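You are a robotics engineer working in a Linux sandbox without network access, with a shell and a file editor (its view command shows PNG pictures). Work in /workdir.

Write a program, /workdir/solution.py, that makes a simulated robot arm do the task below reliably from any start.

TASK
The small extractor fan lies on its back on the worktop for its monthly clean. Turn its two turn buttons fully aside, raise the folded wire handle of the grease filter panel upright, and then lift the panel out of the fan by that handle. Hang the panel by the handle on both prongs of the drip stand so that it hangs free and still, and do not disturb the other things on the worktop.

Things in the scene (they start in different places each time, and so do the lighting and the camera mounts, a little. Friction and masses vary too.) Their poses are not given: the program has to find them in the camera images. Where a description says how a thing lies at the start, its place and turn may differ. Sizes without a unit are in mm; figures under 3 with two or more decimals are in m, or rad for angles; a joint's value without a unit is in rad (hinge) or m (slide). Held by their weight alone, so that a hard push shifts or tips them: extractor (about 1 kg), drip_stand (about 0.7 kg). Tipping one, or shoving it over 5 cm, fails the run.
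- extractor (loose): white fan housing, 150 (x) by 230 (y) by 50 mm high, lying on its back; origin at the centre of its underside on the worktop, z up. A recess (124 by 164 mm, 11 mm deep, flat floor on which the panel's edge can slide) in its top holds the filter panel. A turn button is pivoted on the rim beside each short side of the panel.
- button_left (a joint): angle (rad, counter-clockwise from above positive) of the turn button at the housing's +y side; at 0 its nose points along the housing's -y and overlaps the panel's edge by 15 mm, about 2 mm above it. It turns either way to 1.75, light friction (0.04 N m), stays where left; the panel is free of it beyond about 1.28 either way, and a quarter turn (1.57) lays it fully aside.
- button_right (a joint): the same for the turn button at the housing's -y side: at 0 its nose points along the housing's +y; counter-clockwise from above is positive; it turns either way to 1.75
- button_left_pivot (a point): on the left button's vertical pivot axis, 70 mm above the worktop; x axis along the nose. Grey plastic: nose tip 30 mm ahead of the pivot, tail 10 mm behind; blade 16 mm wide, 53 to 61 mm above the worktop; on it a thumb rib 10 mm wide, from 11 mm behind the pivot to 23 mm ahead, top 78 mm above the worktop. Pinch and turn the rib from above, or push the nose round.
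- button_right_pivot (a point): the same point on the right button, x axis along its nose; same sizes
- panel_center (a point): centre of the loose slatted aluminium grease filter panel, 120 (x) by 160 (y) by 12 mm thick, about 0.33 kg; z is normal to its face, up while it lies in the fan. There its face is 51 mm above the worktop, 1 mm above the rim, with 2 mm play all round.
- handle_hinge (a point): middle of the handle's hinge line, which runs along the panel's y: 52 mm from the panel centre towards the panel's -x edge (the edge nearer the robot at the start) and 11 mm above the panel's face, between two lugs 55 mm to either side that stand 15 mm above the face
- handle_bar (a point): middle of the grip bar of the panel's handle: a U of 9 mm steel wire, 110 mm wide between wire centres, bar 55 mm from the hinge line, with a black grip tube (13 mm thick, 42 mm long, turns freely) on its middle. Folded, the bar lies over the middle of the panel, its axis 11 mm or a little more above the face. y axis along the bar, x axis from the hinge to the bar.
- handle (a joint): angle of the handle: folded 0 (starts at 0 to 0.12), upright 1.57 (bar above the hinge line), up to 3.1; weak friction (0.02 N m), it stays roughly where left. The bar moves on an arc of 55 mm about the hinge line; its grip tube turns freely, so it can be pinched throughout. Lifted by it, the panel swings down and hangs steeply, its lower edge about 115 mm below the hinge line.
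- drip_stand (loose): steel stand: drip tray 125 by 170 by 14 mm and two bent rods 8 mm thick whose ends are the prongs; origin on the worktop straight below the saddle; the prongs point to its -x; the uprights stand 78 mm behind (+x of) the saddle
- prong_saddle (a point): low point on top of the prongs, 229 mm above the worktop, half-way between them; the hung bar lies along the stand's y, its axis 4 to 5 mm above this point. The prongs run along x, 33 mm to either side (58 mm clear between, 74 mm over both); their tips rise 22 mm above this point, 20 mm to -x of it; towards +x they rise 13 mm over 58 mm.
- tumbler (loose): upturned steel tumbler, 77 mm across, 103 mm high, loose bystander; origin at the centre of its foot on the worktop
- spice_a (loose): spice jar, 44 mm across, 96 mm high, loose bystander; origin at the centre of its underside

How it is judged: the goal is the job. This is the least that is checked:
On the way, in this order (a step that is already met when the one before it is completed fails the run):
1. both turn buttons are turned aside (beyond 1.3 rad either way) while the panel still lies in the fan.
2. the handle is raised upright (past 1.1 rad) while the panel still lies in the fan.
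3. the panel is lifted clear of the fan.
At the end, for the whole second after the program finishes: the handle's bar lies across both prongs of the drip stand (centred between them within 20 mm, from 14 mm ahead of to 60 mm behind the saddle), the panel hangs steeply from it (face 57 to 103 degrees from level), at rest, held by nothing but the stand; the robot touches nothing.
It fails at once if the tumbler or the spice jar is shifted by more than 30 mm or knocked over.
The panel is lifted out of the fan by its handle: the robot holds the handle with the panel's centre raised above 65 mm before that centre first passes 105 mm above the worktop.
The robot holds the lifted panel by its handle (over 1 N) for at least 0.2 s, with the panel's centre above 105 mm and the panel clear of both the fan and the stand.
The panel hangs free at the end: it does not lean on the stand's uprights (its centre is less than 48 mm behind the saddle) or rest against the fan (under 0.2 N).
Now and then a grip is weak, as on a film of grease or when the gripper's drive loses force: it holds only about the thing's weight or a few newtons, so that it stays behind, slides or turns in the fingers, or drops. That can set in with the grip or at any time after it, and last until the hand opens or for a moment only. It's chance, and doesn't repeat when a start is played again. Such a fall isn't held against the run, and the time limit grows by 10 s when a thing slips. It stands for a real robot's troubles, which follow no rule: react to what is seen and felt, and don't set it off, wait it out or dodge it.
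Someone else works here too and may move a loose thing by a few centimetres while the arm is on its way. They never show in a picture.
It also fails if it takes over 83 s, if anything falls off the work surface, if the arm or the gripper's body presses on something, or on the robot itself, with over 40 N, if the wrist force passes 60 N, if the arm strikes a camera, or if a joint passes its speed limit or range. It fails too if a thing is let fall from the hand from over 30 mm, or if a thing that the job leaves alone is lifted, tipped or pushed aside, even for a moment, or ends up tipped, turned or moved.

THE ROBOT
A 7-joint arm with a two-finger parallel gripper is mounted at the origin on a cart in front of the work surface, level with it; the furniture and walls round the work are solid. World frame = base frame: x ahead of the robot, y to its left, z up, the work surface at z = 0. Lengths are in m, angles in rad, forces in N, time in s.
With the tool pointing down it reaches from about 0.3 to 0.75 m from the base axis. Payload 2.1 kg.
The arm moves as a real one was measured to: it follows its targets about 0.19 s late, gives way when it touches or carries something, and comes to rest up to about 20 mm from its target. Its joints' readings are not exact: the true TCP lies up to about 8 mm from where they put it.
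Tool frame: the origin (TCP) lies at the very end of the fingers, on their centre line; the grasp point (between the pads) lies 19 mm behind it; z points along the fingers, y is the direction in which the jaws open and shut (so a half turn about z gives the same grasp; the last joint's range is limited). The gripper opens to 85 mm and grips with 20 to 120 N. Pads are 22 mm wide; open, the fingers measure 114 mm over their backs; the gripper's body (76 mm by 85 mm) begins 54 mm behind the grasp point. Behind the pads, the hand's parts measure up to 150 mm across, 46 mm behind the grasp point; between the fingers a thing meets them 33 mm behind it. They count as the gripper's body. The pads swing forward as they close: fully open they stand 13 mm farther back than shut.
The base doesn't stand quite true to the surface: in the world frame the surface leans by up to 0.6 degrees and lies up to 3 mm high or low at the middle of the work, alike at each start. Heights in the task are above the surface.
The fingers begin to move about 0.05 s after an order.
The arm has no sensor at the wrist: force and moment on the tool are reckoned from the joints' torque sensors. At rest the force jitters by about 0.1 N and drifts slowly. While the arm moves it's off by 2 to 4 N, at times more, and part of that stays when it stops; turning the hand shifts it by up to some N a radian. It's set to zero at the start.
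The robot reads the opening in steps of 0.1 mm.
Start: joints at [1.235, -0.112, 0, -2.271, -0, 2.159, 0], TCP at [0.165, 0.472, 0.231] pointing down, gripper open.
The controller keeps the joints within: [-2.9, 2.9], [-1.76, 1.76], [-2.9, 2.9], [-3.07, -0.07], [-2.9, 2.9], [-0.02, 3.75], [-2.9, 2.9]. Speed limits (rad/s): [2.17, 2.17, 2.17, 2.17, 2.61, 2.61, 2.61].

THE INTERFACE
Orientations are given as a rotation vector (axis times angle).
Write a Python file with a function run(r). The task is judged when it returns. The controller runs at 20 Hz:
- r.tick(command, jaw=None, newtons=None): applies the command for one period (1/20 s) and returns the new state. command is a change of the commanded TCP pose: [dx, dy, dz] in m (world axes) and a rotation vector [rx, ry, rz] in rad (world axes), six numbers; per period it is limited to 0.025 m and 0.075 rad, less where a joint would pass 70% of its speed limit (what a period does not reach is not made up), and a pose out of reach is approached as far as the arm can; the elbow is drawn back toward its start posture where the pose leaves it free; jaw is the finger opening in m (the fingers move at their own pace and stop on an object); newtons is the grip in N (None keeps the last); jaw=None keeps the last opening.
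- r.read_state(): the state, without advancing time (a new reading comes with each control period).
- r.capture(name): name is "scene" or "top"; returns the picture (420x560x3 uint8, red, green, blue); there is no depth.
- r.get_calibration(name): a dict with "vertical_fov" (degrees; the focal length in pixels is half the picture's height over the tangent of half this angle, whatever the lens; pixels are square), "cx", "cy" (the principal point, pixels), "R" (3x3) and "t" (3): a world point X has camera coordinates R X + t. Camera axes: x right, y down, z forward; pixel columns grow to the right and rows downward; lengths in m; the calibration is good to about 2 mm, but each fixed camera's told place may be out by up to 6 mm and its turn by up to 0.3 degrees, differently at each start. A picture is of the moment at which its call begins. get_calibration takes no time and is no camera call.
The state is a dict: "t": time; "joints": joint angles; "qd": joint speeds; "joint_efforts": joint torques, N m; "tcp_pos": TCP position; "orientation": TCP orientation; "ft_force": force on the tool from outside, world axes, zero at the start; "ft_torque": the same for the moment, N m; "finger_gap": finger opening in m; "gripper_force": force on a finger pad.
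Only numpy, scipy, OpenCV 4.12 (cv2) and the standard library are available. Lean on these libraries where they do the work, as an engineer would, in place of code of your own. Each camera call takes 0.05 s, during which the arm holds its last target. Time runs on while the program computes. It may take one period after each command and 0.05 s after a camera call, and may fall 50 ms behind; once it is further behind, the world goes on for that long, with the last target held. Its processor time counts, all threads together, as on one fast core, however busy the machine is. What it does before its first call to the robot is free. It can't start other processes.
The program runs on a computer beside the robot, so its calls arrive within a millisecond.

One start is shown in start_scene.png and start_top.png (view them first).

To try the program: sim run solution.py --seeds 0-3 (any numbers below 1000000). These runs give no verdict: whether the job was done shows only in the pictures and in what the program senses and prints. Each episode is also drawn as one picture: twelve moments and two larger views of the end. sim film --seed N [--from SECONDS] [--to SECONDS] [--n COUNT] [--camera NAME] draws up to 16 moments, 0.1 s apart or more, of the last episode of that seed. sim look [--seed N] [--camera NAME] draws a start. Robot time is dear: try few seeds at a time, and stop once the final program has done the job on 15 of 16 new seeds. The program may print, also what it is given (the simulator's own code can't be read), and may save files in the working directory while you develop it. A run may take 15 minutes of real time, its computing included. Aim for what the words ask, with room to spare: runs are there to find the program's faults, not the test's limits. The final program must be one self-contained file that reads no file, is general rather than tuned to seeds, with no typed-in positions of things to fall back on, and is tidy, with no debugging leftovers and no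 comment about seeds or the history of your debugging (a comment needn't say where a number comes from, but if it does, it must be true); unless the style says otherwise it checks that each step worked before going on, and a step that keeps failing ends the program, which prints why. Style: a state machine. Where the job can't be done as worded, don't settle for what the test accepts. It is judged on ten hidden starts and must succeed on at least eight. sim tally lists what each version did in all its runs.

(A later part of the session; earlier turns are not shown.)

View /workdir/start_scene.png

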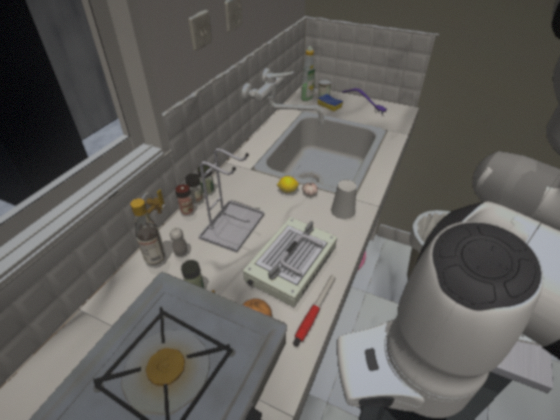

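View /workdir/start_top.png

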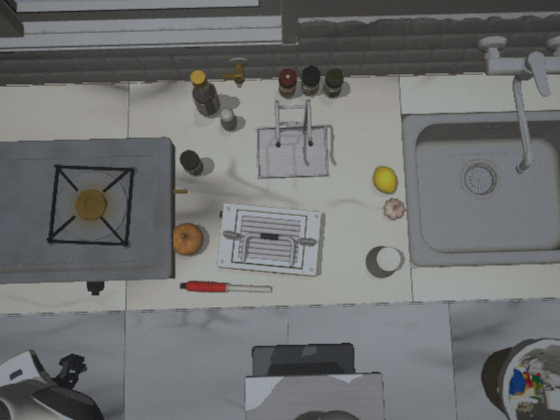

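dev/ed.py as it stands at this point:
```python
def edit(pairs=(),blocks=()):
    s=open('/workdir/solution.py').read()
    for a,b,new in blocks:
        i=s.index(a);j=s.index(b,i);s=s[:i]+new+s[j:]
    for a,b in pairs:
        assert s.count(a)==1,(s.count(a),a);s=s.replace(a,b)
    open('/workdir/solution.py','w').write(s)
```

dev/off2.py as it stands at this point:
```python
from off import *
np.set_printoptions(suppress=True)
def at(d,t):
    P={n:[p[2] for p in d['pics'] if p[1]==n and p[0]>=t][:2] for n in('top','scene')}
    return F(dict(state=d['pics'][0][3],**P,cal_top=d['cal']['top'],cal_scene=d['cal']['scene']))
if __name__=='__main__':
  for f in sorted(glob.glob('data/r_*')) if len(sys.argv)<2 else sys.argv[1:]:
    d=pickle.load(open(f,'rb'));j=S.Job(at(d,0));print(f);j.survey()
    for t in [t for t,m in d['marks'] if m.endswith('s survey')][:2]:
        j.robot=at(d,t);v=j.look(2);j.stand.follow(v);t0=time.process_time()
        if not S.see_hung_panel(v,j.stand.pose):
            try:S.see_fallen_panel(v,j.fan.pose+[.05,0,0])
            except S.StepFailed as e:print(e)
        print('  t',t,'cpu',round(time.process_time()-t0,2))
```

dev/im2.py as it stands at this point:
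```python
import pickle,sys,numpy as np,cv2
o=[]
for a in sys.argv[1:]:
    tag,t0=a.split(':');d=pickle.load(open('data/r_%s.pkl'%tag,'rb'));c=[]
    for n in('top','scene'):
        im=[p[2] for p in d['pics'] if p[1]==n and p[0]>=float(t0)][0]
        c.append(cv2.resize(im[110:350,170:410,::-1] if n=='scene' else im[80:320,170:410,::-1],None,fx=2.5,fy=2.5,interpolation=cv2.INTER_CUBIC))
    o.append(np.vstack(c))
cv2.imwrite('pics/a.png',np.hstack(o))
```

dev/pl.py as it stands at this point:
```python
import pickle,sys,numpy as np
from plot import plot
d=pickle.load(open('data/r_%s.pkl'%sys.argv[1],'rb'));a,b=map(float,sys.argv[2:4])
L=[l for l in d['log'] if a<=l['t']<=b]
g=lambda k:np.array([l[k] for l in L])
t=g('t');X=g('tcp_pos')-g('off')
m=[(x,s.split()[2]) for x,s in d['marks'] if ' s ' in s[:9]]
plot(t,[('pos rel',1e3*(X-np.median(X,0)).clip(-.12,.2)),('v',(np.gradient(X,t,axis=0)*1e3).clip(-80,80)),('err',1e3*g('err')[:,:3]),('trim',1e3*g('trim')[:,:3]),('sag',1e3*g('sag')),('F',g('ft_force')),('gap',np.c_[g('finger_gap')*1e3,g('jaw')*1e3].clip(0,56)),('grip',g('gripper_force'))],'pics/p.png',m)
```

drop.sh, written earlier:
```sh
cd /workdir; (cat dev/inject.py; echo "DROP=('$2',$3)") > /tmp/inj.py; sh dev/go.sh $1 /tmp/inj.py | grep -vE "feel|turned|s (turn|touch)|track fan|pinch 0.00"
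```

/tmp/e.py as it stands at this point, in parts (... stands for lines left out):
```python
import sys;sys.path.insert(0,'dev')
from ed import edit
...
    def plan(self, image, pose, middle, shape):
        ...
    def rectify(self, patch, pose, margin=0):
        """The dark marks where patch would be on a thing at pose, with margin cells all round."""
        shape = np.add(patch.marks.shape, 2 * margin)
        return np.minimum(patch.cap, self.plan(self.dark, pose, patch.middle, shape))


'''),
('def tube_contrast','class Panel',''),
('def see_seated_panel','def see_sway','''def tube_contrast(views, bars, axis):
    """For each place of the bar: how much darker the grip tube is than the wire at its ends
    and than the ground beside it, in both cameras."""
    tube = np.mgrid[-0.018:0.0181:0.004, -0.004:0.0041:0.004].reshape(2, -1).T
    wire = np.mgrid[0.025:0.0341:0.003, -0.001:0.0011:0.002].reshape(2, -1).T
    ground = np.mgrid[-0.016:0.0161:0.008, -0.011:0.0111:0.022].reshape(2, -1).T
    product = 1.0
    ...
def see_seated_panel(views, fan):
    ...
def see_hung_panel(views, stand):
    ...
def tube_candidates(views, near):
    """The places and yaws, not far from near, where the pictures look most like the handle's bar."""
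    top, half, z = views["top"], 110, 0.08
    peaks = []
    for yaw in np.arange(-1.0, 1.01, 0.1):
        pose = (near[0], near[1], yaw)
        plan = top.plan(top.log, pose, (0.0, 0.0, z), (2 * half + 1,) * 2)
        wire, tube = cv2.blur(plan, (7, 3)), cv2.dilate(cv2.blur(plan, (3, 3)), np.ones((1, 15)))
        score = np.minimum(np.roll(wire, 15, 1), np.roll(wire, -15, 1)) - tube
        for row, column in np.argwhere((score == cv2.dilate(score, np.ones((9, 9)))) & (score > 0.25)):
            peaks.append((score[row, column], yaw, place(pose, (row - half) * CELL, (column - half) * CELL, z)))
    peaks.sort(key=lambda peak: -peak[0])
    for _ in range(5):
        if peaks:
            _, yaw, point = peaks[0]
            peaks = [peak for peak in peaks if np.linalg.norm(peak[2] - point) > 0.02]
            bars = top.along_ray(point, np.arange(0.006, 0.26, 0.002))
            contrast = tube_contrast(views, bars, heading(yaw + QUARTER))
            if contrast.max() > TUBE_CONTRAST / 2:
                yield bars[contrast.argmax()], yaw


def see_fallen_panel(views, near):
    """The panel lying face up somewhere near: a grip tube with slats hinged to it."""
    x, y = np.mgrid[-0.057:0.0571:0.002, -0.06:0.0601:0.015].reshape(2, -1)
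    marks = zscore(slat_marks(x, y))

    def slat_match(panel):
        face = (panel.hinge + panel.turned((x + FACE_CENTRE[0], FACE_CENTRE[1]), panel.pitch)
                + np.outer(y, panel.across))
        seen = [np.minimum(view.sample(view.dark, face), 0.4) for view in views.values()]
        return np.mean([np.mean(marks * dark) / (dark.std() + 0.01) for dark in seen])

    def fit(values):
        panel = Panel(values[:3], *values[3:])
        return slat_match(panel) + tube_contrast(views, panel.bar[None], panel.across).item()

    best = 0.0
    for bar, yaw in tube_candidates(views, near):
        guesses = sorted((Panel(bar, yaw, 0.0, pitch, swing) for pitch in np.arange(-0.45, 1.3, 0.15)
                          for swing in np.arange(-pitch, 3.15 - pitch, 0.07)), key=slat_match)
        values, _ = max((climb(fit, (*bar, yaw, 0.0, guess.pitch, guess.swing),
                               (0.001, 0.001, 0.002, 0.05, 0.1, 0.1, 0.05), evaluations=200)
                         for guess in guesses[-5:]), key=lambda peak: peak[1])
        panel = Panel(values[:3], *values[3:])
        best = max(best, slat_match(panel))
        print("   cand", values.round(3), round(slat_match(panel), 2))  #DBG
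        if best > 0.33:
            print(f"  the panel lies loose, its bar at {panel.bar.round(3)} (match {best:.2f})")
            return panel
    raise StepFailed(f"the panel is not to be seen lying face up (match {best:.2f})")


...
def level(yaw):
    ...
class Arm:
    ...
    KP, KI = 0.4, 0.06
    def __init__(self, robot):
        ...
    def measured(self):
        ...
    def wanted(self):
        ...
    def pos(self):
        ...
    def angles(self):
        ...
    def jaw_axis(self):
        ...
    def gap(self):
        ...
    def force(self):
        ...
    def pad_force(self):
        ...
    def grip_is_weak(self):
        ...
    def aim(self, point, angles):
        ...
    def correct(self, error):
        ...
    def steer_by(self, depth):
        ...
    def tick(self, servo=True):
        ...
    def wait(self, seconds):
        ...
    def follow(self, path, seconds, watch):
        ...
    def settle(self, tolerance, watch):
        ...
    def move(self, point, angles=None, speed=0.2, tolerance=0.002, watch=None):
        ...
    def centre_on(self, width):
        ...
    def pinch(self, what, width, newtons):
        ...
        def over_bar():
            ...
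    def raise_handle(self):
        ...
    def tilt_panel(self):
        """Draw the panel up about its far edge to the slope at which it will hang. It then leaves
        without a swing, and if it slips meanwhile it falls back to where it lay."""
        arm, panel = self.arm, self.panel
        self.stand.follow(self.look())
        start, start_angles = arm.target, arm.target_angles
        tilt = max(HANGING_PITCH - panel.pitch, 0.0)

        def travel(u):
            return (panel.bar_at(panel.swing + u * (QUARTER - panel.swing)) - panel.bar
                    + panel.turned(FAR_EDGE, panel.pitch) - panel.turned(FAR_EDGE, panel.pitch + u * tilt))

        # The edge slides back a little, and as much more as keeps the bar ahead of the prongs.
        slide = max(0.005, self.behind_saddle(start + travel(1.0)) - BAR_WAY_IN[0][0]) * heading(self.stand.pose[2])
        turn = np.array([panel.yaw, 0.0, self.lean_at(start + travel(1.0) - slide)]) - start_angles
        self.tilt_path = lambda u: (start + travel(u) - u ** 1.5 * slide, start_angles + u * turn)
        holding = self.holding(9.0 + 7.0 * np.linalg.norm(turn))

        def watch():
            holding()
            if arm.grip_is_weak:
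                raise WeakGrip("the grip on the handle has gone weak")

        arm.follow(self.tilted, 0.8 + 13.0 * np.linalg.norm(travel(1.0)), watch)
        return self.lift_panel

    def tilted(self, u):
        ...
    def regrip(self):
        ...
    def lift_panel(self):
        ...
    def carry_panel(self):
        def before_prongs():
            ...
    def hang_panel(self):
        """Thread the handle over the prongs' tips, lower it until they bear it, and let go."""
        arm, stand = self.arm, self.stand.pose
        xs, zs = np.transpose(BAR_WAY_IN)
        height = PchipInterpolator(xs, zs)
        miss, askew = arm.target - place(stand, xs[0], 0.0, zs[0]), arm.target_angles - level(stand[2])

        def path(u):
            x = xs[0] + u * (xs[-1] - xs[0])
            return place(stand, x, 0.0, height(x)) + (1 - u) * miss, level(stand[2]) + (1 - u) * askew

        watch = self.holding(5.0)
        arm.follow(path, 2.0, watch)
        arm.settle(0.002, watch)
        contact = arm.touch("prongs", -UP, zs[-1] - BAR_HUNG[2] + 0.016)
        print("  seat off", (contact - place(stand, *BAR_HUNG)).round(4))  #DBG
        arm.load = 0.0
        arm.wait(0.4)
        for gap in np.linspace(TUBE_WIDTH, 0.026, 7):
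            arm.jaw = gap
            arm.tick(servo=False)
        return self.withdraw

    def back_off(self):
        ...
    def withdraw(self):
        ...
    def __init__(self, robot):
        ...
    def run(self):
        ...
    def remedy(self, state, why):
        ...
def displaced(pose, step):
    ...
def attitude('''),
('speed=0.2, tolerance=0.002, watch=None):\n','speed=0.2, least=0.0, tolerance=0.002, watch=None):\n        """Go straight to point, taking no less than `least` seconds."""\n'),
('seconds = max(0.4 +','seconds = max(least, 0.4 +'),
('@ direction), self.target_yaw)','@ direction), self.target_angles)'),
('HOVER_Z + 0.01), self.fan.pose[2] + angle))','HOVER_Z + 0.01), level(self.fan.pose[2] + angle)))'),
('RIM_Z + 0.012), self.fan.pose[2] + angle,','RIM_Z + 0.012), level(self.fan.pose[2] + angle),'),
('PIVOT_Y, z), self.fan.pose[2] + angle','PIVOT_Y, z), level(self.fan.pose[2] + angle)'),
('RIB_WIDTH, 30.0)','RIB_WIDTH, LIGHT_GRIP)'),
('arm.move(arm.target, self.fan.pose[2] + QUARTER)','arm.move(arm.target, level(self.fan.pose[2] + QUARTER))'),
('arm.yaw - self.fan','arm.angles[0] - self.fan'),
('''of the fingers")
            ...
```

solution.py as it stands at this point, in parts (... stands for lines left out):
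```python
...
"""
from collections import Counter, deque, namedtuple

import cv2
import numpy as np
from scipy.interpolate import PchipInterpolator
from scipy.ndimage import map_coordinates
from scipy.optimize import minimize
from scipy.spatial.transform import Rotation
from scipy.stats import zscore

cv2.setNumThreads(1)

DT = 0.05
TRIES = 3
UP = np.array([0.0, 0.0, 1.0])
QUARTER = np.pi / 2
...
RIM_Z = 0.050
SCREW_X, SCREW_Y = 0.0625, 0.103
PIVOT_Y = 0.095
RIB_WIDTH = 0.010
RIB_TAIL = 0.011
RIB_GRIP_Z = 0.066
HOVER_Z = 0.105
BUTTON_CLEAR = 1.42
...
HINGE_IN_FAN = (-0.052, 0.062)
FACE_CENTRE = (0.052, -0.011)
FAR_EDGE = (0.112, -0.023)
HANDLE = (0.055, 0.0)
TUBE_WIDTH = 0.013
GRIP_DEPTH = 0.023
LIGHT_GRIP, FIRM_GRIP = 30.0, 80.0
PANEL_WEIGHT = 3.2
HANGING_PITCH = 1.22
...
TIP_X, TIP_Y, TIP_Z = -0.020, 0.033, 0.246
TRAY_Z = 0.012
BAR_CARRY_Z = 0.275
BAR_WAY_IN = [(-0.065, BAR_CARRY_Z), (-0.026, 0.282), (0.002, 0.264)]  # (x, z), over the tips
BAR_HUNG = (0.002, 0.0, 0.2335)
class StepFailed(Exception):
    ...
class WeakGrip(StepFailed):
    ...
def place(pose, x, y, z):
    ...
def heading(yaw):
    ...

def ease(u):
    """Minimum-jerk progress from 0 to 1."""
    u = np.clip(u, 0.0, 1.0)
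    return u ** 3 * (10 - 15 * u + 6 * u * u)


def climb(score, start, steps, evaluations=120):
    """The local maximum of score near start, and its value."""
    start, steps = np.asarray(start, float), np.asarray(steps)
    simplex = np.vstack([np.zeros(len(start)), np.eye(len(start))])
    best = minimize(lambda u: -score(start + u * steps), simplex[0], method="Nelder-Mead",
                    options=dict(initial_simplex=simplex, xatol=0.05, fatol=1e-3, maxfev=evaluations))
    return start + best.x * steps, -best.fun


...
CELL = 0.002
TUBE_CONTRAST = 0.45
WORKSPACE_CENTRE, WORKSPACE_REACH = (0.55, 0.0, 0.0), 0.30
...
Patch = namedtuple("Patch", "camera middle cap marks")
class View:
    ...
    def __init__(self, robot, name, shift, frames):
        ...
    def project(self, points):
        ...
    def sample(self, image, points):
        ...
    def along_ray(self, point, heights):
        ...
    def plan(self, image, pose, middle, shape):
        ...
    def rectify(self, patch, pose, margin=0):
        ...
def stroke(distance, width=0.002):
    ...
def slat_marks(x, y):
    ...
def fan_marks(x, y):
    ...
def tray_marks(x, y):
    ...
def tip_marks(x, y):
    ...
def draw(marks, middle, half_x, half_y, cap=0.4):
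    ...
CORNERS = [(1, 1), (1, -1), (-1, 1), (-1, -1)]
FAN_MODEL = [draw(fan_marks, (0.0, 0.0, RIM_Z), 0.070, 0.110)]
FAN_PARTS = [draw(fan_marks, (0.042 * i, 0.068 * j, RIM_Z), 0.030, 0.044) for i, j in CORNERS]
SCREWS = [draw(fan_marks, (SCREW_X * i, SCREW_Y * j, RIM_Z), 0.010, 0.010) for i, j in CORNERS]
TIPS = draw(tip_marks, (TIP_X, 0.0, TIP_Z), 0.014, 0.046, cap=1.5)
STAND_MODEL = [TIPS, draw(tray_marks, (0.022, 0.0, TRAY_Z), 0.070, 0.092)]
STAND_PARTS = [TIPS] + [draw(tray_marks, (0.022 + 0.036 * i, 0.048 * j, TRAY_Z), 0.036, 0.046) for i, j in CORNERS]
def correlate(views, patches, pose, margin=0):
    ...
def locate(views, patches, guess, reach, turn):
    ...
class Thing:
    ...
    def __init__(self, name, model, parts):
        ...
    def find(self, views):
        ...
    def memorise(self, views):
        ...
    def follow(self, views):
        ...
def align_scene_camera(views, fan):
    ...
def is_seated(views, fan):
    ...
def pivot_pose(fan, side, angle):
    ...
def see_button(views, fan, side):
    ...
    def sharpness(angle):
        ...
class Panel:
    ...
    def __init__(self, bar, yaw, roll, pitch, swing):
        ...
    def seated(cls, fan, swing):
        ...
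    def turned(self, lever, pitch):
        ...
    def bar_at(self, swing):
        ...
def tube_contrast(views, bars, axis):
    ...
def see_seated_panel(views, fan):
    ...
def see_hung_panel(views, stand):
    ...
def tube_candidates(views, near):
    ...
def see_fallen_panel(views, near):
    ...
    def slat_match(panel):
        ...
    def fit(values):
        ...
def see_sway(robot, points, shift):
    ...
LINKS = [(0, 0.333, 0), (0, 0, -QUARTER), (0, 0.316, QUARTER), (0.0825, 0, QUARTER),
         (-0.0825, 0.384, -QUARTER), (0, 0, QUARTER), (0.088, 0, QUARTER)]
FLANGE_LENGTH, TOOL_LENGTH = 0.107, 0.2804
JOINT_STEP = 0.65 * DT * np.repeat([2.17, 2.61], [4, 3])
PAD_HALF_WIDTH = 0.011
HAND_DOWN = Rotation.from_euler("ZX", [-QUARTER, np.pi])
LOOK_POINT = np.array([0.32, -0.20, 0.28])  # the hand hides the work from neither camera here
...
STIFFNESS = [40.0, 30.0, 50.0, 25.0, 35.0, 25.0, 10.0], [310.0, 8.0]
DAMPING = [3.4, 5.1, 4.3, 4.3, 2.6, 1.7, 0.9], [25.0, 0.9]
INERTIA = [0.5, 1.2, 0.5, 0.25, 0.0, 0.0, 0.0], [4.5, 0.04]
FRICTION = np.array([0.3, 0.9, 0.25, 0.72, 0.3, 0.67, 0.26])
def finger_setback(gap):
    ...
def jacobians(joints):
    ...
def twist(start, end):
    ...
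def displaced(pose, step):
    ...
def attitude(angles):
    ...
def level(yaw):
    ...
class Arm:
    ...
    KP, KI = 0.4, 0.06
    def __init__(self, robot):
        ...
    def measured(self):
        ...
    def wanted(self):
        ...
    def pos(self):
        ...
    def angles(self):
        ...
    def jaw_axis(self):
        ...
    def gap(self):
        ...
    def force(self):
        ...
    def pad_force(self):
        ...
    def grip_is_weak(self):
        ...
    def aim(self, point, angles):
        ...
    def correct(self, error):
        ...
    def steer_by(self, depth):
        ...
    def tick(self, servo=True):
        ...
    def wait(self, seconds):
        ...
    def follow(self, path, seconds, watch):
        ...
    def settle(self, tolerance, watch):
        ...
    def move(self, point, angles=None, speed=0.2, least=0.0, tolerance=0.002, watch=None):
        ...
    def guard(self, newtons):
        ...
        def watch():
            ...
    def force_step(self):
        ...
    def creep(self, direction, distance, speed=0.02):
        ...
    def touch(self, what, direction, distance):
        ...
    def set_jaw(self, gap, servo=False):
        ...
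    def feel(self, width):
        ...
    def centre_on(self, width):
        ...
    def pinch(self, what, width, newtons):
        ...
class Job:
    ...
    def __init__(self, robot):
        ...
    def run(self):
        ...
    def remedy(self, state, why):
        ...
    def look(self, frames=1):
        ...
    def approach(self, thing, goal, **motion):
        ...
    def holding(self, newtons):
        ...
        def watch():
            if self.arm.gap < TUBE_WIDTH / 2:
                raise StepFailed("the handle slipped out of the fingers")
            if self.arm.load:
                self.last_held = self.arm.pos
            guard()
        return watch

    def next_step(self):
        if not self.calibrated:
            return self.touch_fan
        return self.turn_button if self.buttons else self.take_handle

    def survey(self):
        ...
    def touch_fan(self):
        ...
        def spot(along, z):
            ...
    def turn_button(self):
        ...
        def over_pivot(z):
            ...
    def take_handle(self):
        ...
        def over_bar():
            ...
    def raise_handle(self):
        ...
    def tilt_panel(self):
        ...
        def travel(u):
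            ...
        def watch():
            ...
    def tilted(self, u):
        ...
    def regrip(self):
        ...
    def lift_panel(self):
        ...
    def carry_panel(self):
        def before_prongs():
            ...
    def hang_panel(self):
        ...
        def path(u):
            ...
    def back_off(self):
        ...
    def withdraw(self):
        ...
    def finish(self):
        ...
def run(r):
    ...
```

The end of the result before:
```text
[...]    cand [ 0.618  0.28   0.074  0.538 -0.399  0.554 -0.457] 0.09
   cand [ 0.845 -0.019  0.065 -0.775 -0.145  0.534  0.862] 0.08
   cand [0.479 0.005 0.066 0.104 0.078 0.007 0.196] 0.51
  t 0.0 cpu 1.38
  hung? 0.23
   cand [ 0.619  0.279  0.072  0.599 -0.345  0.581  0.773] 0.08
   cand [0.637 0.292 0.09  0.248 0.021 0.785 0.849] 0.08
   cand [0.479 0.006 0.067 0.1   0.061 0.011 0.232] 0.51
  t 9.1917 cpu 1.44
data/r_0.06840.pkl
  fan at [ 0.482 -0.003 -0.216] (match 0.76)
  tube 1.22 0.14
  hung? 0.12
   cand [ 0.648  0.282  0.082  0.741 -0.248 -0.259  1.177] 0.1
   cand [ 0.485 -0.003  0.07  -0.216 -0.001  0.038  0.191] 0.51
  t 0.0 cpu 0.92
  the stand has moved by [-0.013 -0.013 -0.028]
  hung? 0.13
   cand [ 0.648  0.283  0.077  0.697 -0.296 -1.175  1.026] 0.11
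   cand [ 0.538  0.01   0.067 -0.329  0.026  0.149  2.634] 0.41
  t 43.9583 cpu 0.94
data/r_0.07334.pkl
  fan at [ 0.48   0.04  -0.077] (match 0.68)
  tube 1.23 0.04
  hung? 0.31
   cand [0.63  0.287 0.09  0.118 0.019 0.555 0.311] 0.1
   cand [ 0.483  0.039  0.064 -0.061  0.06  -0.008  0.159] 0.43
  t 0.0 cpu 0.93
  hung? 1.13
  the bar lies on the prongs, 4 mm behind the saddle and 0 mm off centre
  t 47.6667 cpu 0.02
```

```bash
cd /workdir; cat > /tmp/e.py <<'E'
import sys;sys.path.insert(0,'dev')
from ed import edit
edit(blocks=[('    top, half, z = views','        for row, column in np.argwhere','''    top, half, z = views["top"], 110, 0.08

    def dark_between_light(plan):
        wire, tube = cv2.blur(plan, (7, 3)), cv2.dilate(cv2.blur(plan, (3, 3)), np.ones((1, 15)))
        return np.minimum(np.roll(wire, 15, 1), np.roll(wire, -15, 1)) - tube

    peaks = []
    for yaw in np.arange(-1.0, 1.01, 0.1):
        pose = (near[0], near[1], yaw)
        plan = top.plan(top.log, pose, (0.0, 0.0, z), (2 * half + 1,) * 2)
        thin = plan - (np.roll(plan, 6, 0) + np.roll(plan, -6, 0)) / 2
        score = np.minimum(dark_between_light(plan), dark_between_light(thin))
''')],pairs=[
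('np.mgrid[-0.057:0.0571:0.002, -0.06:0.0601:0.015]','np.mgrid[-0.057:0.0571:0.002, -0.076:0.0761:0.0056]'),
('for guess in guesses[-5:])','for guess in guesses[-6:])'),
('slide = max(0.005,','slide = max(0.015,'),
('    def next_step(','''    def behind_saddle(self, point):
        return (point - place(self.stand.pose, 0.0, 0.0, 0.0)) @ heading(self.stand.pose[2])

    def lean_at(self, bar):
        """The lean that keeps the knuckles and the wrist clear of the prongs while the bar is below them."""
        return np.interp(self.behind_saddle(bar), [-0.115, -0.04], [0.0, 0.55])

    def next_step(''')])
E
python3 /tmp/e.py; OMP_NUM_THREADS=1 python3 dev/off2.py | grep -E "data|cand|cpu"; sh dev/drop.sh 9 hang_panel 0.3; sh dev/drop.sh 8 carry_panel 0.1
```

```text
data/r_0.03468.pkl
   cand [ 0.868  0.165  0.003 -0.149 -0.119  0.311  1.578] 0.1
   cand [ 0.539 -0.015  0.067  0.041  0.002 -0.009  0.146] 0.47
  t 0.0 cpu 1.63
  t 47.2333 cpu 0.02
data/r_0.03874.pkl
   cand [ 0.524  0.08   0.063 -0.305  0.026  0.01   0.111] 0.48
  t 0.0 cpu 0.74
   cand [ 0.446  0.104  0.123 -0.294  0.006  0.137  1.913] 0.53
  t 38.95 cpu 0.81
data/r_0.06002.pkl
   cand [ 0.482  0.073  0.064  0.081  0.012 -0.004  0.114] 0.5
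  t 0.0 cpu 0.78
   cand [ 0.824 -0.077  0.006  0.086 -0.244  0.858  1.356] 0.07
   cand [ 0.414 -0.154  0.013  0.524 -0.548  1.269 -1.331] 0.11
   cand [0.673 0.161 0.259 0.696 0.02  0.628 0.756] 0.12
   cand [ 0.626  0.267  0.091 -0.041  0.07   0.84   0.229] 0.1
   cand [ 0.625  0.259  0.085 -0.683  0.348  1.017 -0.823] 0.13
  t 41.4167 cpu 4.16
data/r_0.06124.pkl
   cand [ 0.47   0.082  0.067 -0.051  0.012  0.009  0.192] 0.44
  t 0.0 cpu 0.81
data/r_0.06353.pkl
   cand [ 0.829 -0.019  0.078  0.129  0.248 -0.213  0.443] 0.2
   cand [ 0.821 -0.071  0.082 -0.031  0.068  0.601  1.39 ] 0.16
   cand [0.534 0.1   0.067 0.121 0.019 0.007 0.132] 0.48
  t 0.0 cpu 2.31
  t 47.825 cpu 0.02
data/r_0.06381.pkl
   cand [ 0.538  0.013  0.065 -0.098 -0.004  0.01   0.127] 0.46
  t 0.0 cpu 0.83
   cand [ 0.538  0.013  0.065 -0.096 -0.004  0.012  0.114] 0.48
  t 32.45 cpu 0.82
data/r_0.06434.pkl
   cand [0.48  0.005 0.066 0.094 0.005 0.014 0.148] 0.46
  t 0.0 cpu 0.75
   cand [0.48  0.005 0.067 0.095 0.004 0.012 0.142] 0.46
  t 9.1917 cpu 0.73
data/r_0.06840.pkl
   cand [ 0.485 -0.003  0.069 -0.215  0.008  0.04   0.176] 0.48
  t 0.0 cpu 0.79
   cand [ 0.538  0.01   0.067 -0.328  0.027  0.148  2.635] 0.44
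  t 43.9583 cpu 0.87
data/r_0.07334.pkl
   cand [ 0.483  0.039  0.064 -0.063  0.049  0.009  0.1  ] 0.44
  t 0.0 cpu 0.89
  t 47.6667 cpu 0.02
seed 9: ran (54.54 s, 10.29 s of it while the program computed)
  peaks (forces smoothed over 0.04 s; joint_speed as a share of its limit): {'wrist_N': 6.6, 'joint_speed': 0.62}; upsets: ['drip_stand was moved 22 mm at 5.3 s']
  printed:
    tag 0.06840
      0.0 s survey
      stand at [ 0.634 -0.012 -0.14 ] (match 0.65)
      fan at [ 0.482 -0.003 -0.216] (match 0.76)
      buttons [ 0.14 -0.21]
      tube 1.22 0.14
      the arm's offset is [-0.0035 -0.0061  0.0026]
      centre [ 0.0005 -0.0007  0.0002]
      centre [ 0.0009 -0.0002  0.0001]
     24.3 s take_handle
      face [ 0.483  -0.0033  0.0496]
      centre [ 0.0014 -0.0005 -0.0013]
      pinch 0.011832 30.1
     30.9 s raise_handle
      pinch 0.010608 78.0
     33.8 s tilt_panel
      track stand [-0.0189 -0.0108  0.0004] 0.88
      the stand has moved by [-0.019 -0.011  0.   ]
     36.6 s lift_panel
     37.8 s carry_panel
      track stand [-0.0002  0.0007 -0.0012] 0.49
     39.7 s hang_panel
      failed: the hand met something at [ 0.56  -0.015  0.284]
     40.3 s back_off
      failed: the handle slipped out of the fingers
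     40.5 s withdraw
     43.1 s survey
      track stand [ 0.0033 -0.0026 -0.0297] 0.79
      the stand has moved by [ 0.003 -0.003 -0.03 ]
      hung? 0.17
      seated? 0.55 0.07
       cand [ 0.425  0.012  0.058 -0.479  0.136  0.178  0.261] 0.13
       cand [ 0.446  0.07   0.051 -0.915 -0.071  0.534  1.154] 0.13
       cand [ 0.839 -0.004  0.08  -0.831 -0.079  0.187 -0.127] 0.15
       cand [ 0.831  0.044  0.079 -0.358  0.004  0.225  1.044] 0.16
      failed: the panel is not to be seen lying face up (match 0.16)
     46.3 s survey
      track stand [0. 0. 0.] 0.79
      hung? 0.17
      seated? 0.55 0.07
       cand [ 0.425  0.012  0.058 -0.485  0.129  0.184  0.235] 0.14
       cand [ 0.446  0.07   0.05  -0.917 -0.072  0.529  1.147] 0.14
       cand [ 0.839 -0.007  0.078 -0.643  0.056  0.194 -0.154] 0.16
       cand [ 0.833  0.044  0.079 -0.293 -0.047  0.294  1.238] 0.16
      failed: the panel is not to be seen lying face up (match 0.16)
     49.7 s survey
      track stand [0. 0. 0.] 0.79
      hung? 0.17
      seated? 0.55 0.07
       cand [ 0.424  0.011  0.058 -0.501  0.07   0.214  0.198] 0.14
       cand [ 0.446  0.07   0.051 -0.922 -0.062  0.536  1.161] 0.13
       cand [ 0.839 -0.006  0.079 -0.621  0.058  0.213 -0.16 ] 0.15
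       cand [ 0.832  0.044  0.08  -0.298 -0.02   0.312  1.25 ] 0.16
    giving up, survey keeps failing: the panel is not to be seen lying face up (match 0.16)
    end 53.2417
seed 9 drawn, picture: /workdir/pics/film_26_9.png
1 run
seed 8: ran (63.18 s, 1.82 s of it while the program computed)
  peaks (forces smoothed over 0.04 s; joint_speed as a share of its limit): {'wrist_N': 8.2, 'joint_speed': 0.66}; upsets: ['drip_stand was moved 16 mm at 27.4 s']
  printed:
    tag 0.06002
      0.0 s survey
      stand at [ 0.67   0.052 -0.111] (match 0.74)
      fan at [0.48  0.073 0.078] (match 0.78)
      buttons [-0.03  0.14]
      tube 0.98 0.04
      the arm's offset is [ 0.0059 -0.0007  0.0019]
      centre [-0.0004 -0.0009  0.0001]
      centre [0.0009 0.0003 0.0001]
     23.5 s take_handle
      face [0.4814 0.0743 0.0504]
      centre [ 0.0007 -0.0002 -0.0013]
      pinch 0.011696 29.7
     29.4 s raise_handle
      pinch 0.010608 77.9
     32.2 s tilt_panel
      track stand [0.0091 0.013  0.006 ] 0.91
      the stand has moved by [0.009 0.013 0.006]
     35.0 s lift_panel
     36.2 s carry_panel
      failed: the handle slipped out of the fingers
     36.8 s withdraw
     39.6 s survey
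      track stand [0. 0. 0.] 0.91
      hung? 0.3
      seated? 0.63 0.0
       cand [ 3.550e-01  6.400e-02  9.100e-02  6.900e-02 -1.000e-03  1.220e-01
      2.802e+00] 0.6
      the panel lies loose, its bar at [0.355 0.064 0.091] (match 0.60)
     40.9 s take_handle
      centre [0.0002 0.0016 0.0004]
      pinch 0.010608 77.8
     46.3 s tilt_panel
      track stand [0. 0. 0.] 0.91
     49.6 s lift_panel
     50.9 s carry_panel
      track stand [-0.0008 -0.     -0.0052] 0.49
     53.1 s hang_panel
      seat off [0.0012 0.0001 0.0056]
     57.5 s withdraw
     60.8 s survey
      track stand [0.0008 0.0001 0.0061] 0.69
      hung? 1.04
      the bar lies on the prongs, 4 mm behind the saddle and 0 mm off centre
     61.1 s finish
      the panel hangs still on the stand (sway 0.02 pixels)
    end 61.825
seed 8 drawn, picture: /workdir/pics/film_27_8.png
1 run
```

```bash
cd /workdir; cp data/r_0.06840.pkl data/keep/b9.pkl; cp data/r_0.06002.pkl data/keep/b8.pkl; python3 dev/im2.py 0.06840:43 0.06002:39.5; python3 dev/pl.py 0.06840 30 44; sim film --seed 9 --from 34.5 --to 40.5 --n 12
```

View /workdir/pics/a.png

View /workdir/pics/p.png

```text
picture: /workdir/pics/part_2_9.png
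```

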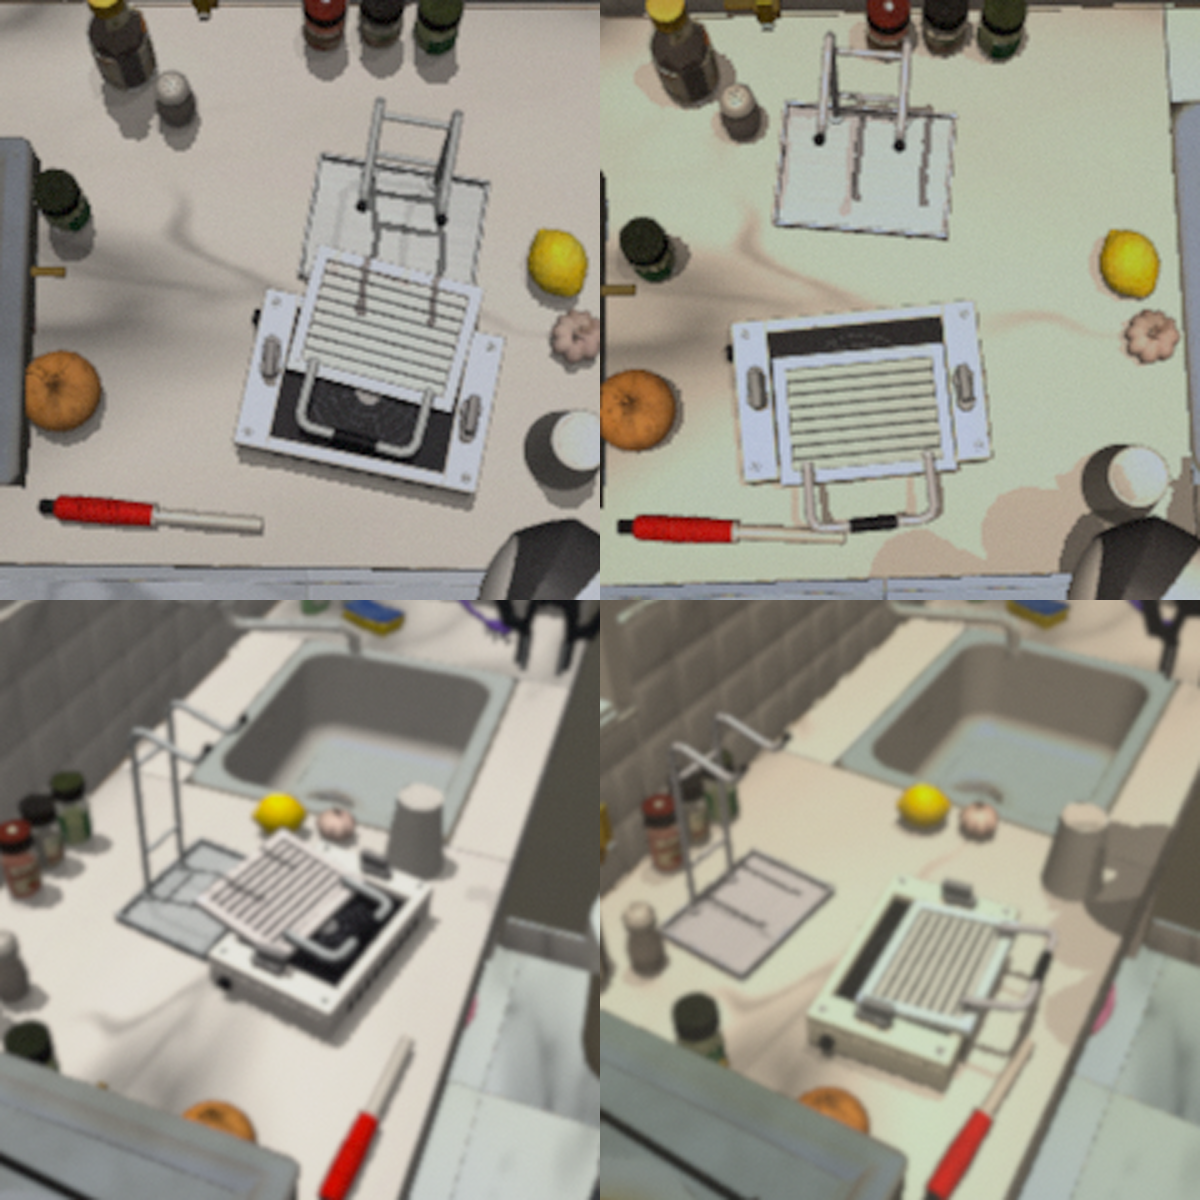

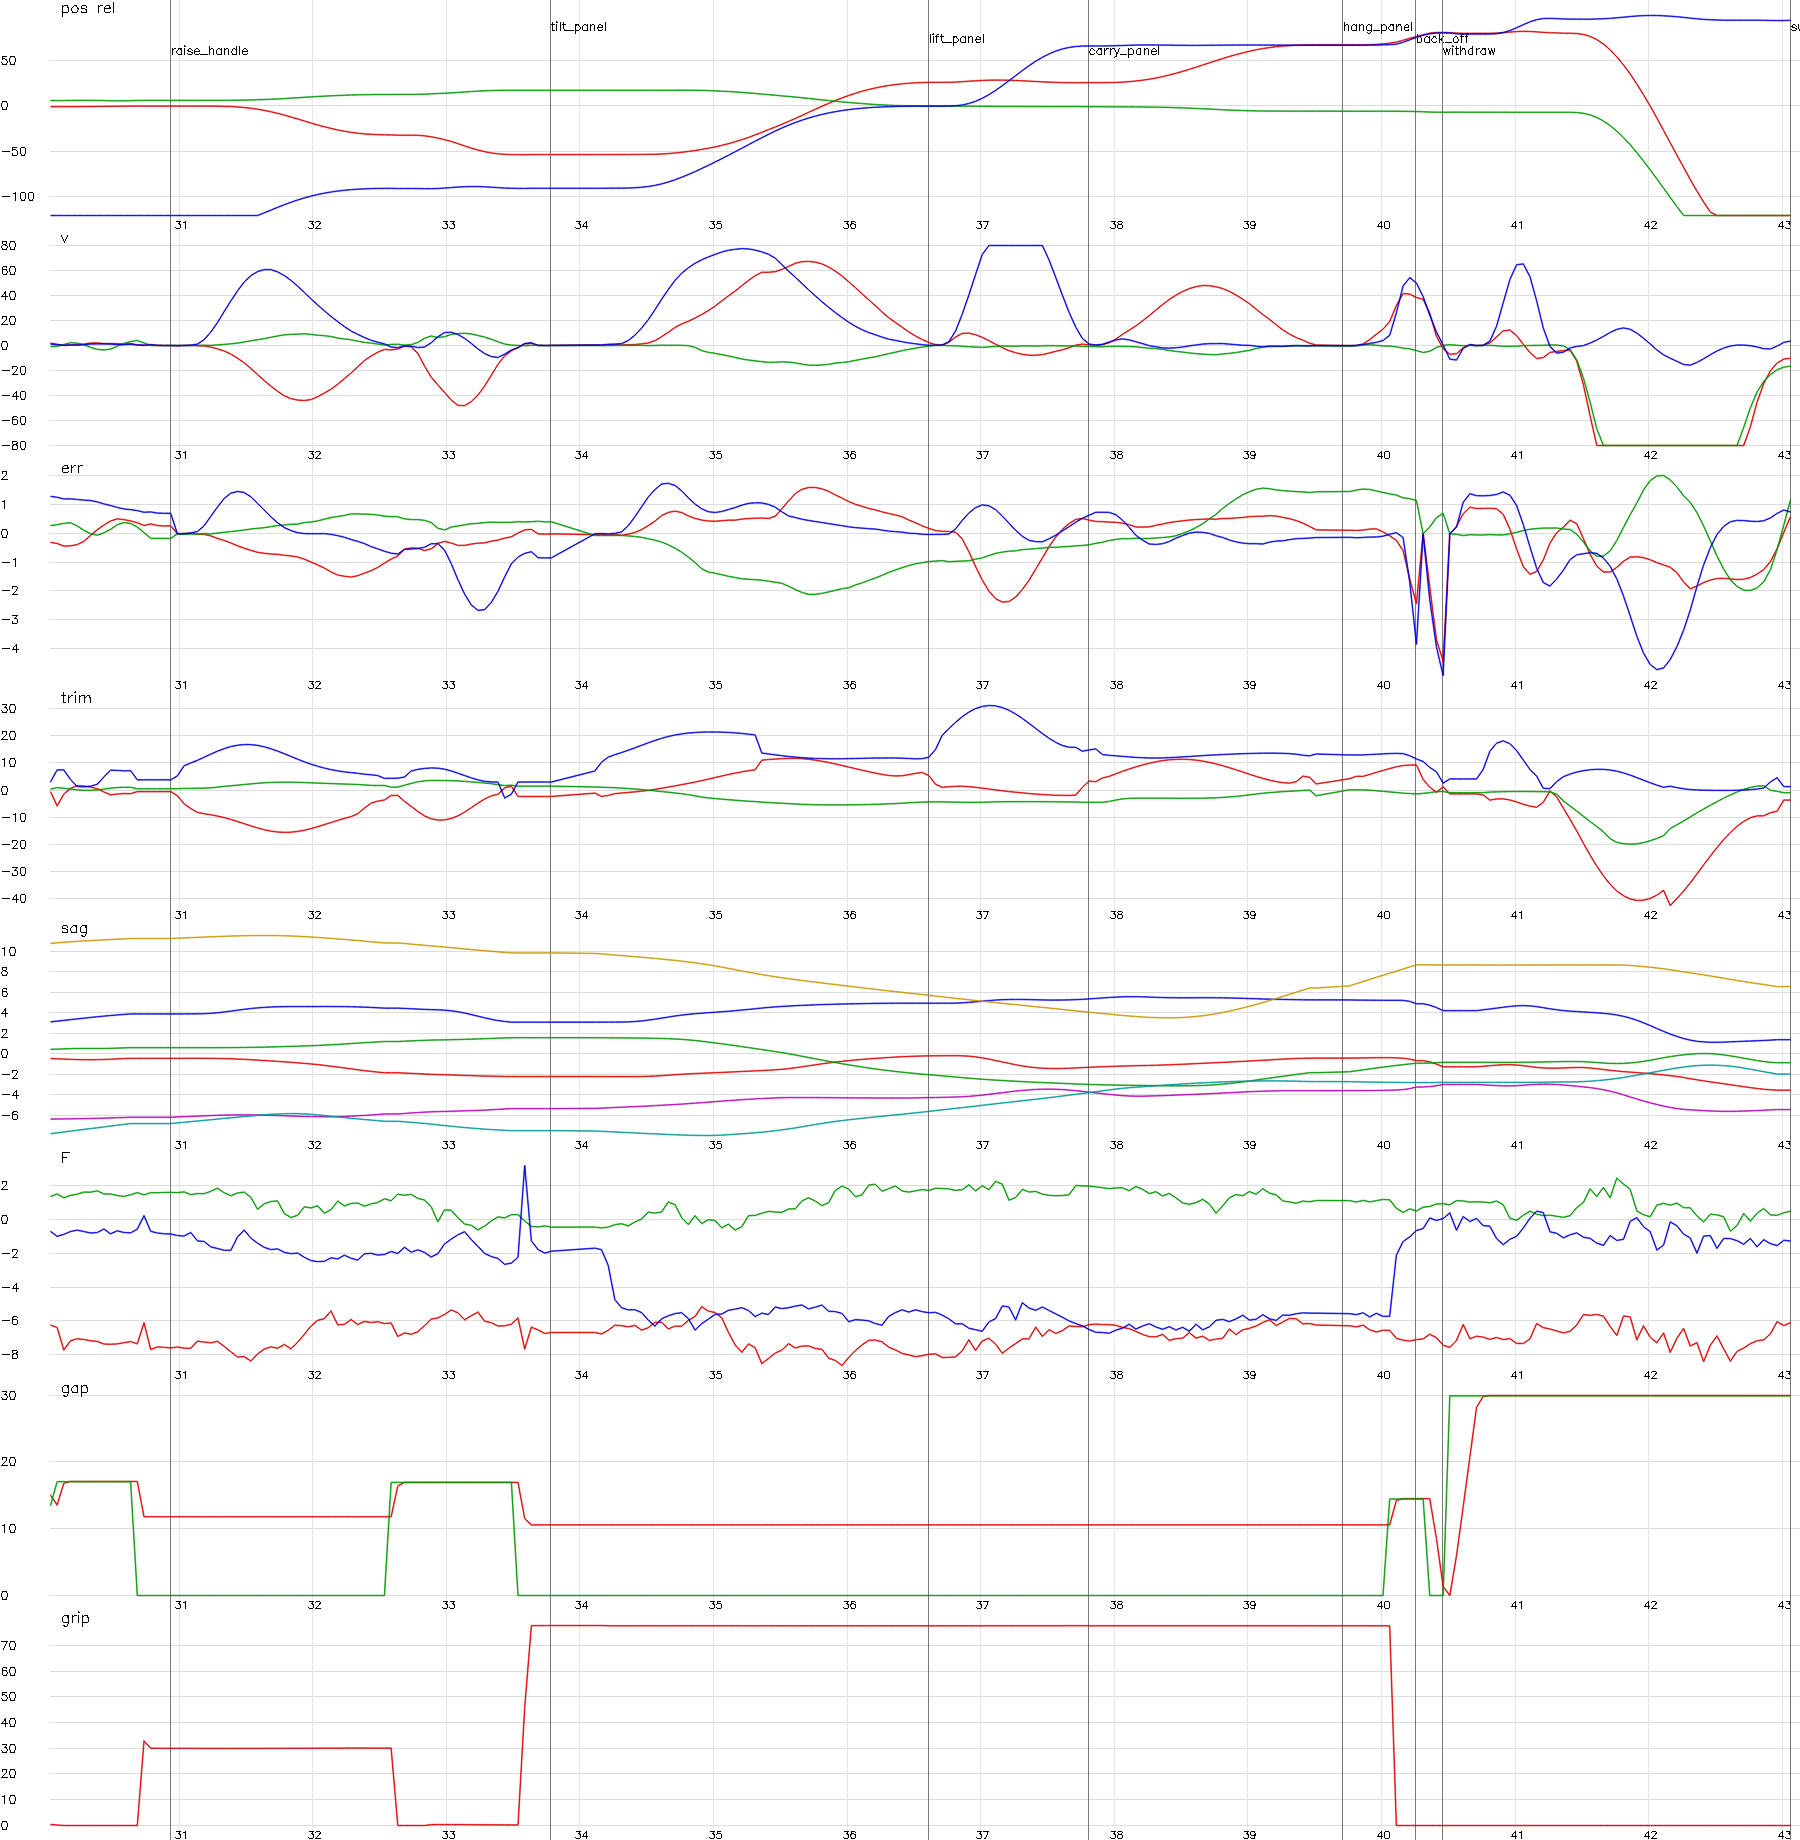

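```bash
cd /workdir; cat > /tmp/e.py <<'E'
import sys;sys.path.insert(0,'dev')
from ed import edit
edit(blocks=[('def see_fallen_panel','def see_sway','''def fit_slats(views, bar, yaw):
    """The panel hinged to this bar whose slats agree best with the pictures, and how well they do."""
    x, y = (grid.ravel() for grid in np.meshgrid(np.arange(-0.057, 0.058, 0.0025),
                                                 [-0.074, -0.062, -0.025, 0.025, 0.062, 0.074]))
    marks = zscore(slat_marks(x, y))
    face = np.c_[x + FACE_CENTRE[0], y, np.full_like(x, FACE_CENTRE[1])]

    def mismatch(trials):
        height, yaw, roll, pitch, handle = trials
        hinges = (views["top"].along_ray(bar, height)
                  - Rotation.from_euler("ZXY", np.c_[yaw, roll, pitch - handle]).apply([HANDLE[0], 0.0, 0.0]))
        points = hinges[:, None] + face @ Rotation.from_euler("ZXY", np.c_[yaw, roll, pitch]).inv().as_matrix()
        seen = [np.minimum(view.sample(view.dark, points), 0.4) for view in views.values()]
        return -np.mean([(marks * dark).mean(1) / (dark.std(1) + 0.01) for dark in seen], axis=0)

    bounds = [(bar[2] - 0.005, bar[2] + 0.005), (yaw - 0.2, yaw + 0.2), (-0.45, 0.45), (-0.55, 1.3), (0.0, 3.15)]
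    best = differential_evolution(mismatch, bounds, "randtobest1bin", maxiter=50, popsize=40, mutation=(0.3, 0.8),
                                  recombination=0.9, rng=0, polish=False, vectorized=True, updating="deferred")
    height, yaw, roll, pitch, handle = best.x
    return Panel(views["top"].along_ray(bar, height)[0], yaw, roll, pitch, handle - pitch), -best.fun


def see_fallen_panel(views, near):
    """The panel lying face up somewhere near: a grip tube with slats hinged to it."""
    for bar, yaw in tube_candidates(views, near):
        panel, score = fit_slats(views, bar, yaw)
        print("   cand", bar.round(3), panel.bar.round(3), np.round([yaw, panel.yaw, panel.roll, panel.pitch, panel.swing], 2), round(score, 2))  #DBG
        if score > 0.38:
            print(f"  the panel lies loose, its bar at {panel.bar.round(3)} (match {score:.2f})")
            return panel
    raise StepFailed("the panel is not to be seen lying face up")


''')],pairs=[('import minimize','import differential_evolution, minimize'),('self.holding(5.0)','self.holding(6.5)'),
('def climb(score, start, steps, evaluations=120):','def climb(score, start, steps):'),('maxfev=evaluations','maxfev=120')])
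E
python3 /tmp/e.py; OMP_NUM_THREADS=1 python3 dev/off2.py data/keep/* data/r_0.06353.pkl data/r_0.03468.pkl data/r_0.06381.pkl data/r_0.07334.pkl| grep -E "data|cand|cpu"
```

```text
data/keep/b8.pkl
Traceback (most recent call last):
TypeError: fit_slats.<locals>.mismatch() takes 1 positional argument but 15 were given

The above exception was the direct cause of the following exception:

Traceback (most recent call last):
TypeError: The map-like callable must be of the form f(func, iterable)

The above exception was the direct cause of the following exception:

Traceback (most recent call last):
  File "/workdir/dev/off2.py", line 12, in <module>
    try:S.see_fallen_panel(v,j.fan.pose+[.05,0,0])
        ~~~~~~~~~~~~~~~~~~^^^^^^^^^^^^^^^^^^^^^^^^
  File "/workdir/solution.py", line 373, in see_fallen_panel
    panel, score = fit_slats(views, bar, yaw)
                   ~~~~~~~~~^^^^^^^^^^^^^^^^^
  File "/workdir/solution.py", line 364, in fit_slats
    best = differential_evolution(mismatch, bounds, "randtobest1bin", maxiter=50, popsize=40, mutation=(0.3, 0.8),
RuntimeError: The map-like callable must be of the form f(func, iterable), returning a sequence of numbers the same length as 'iterable'
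```

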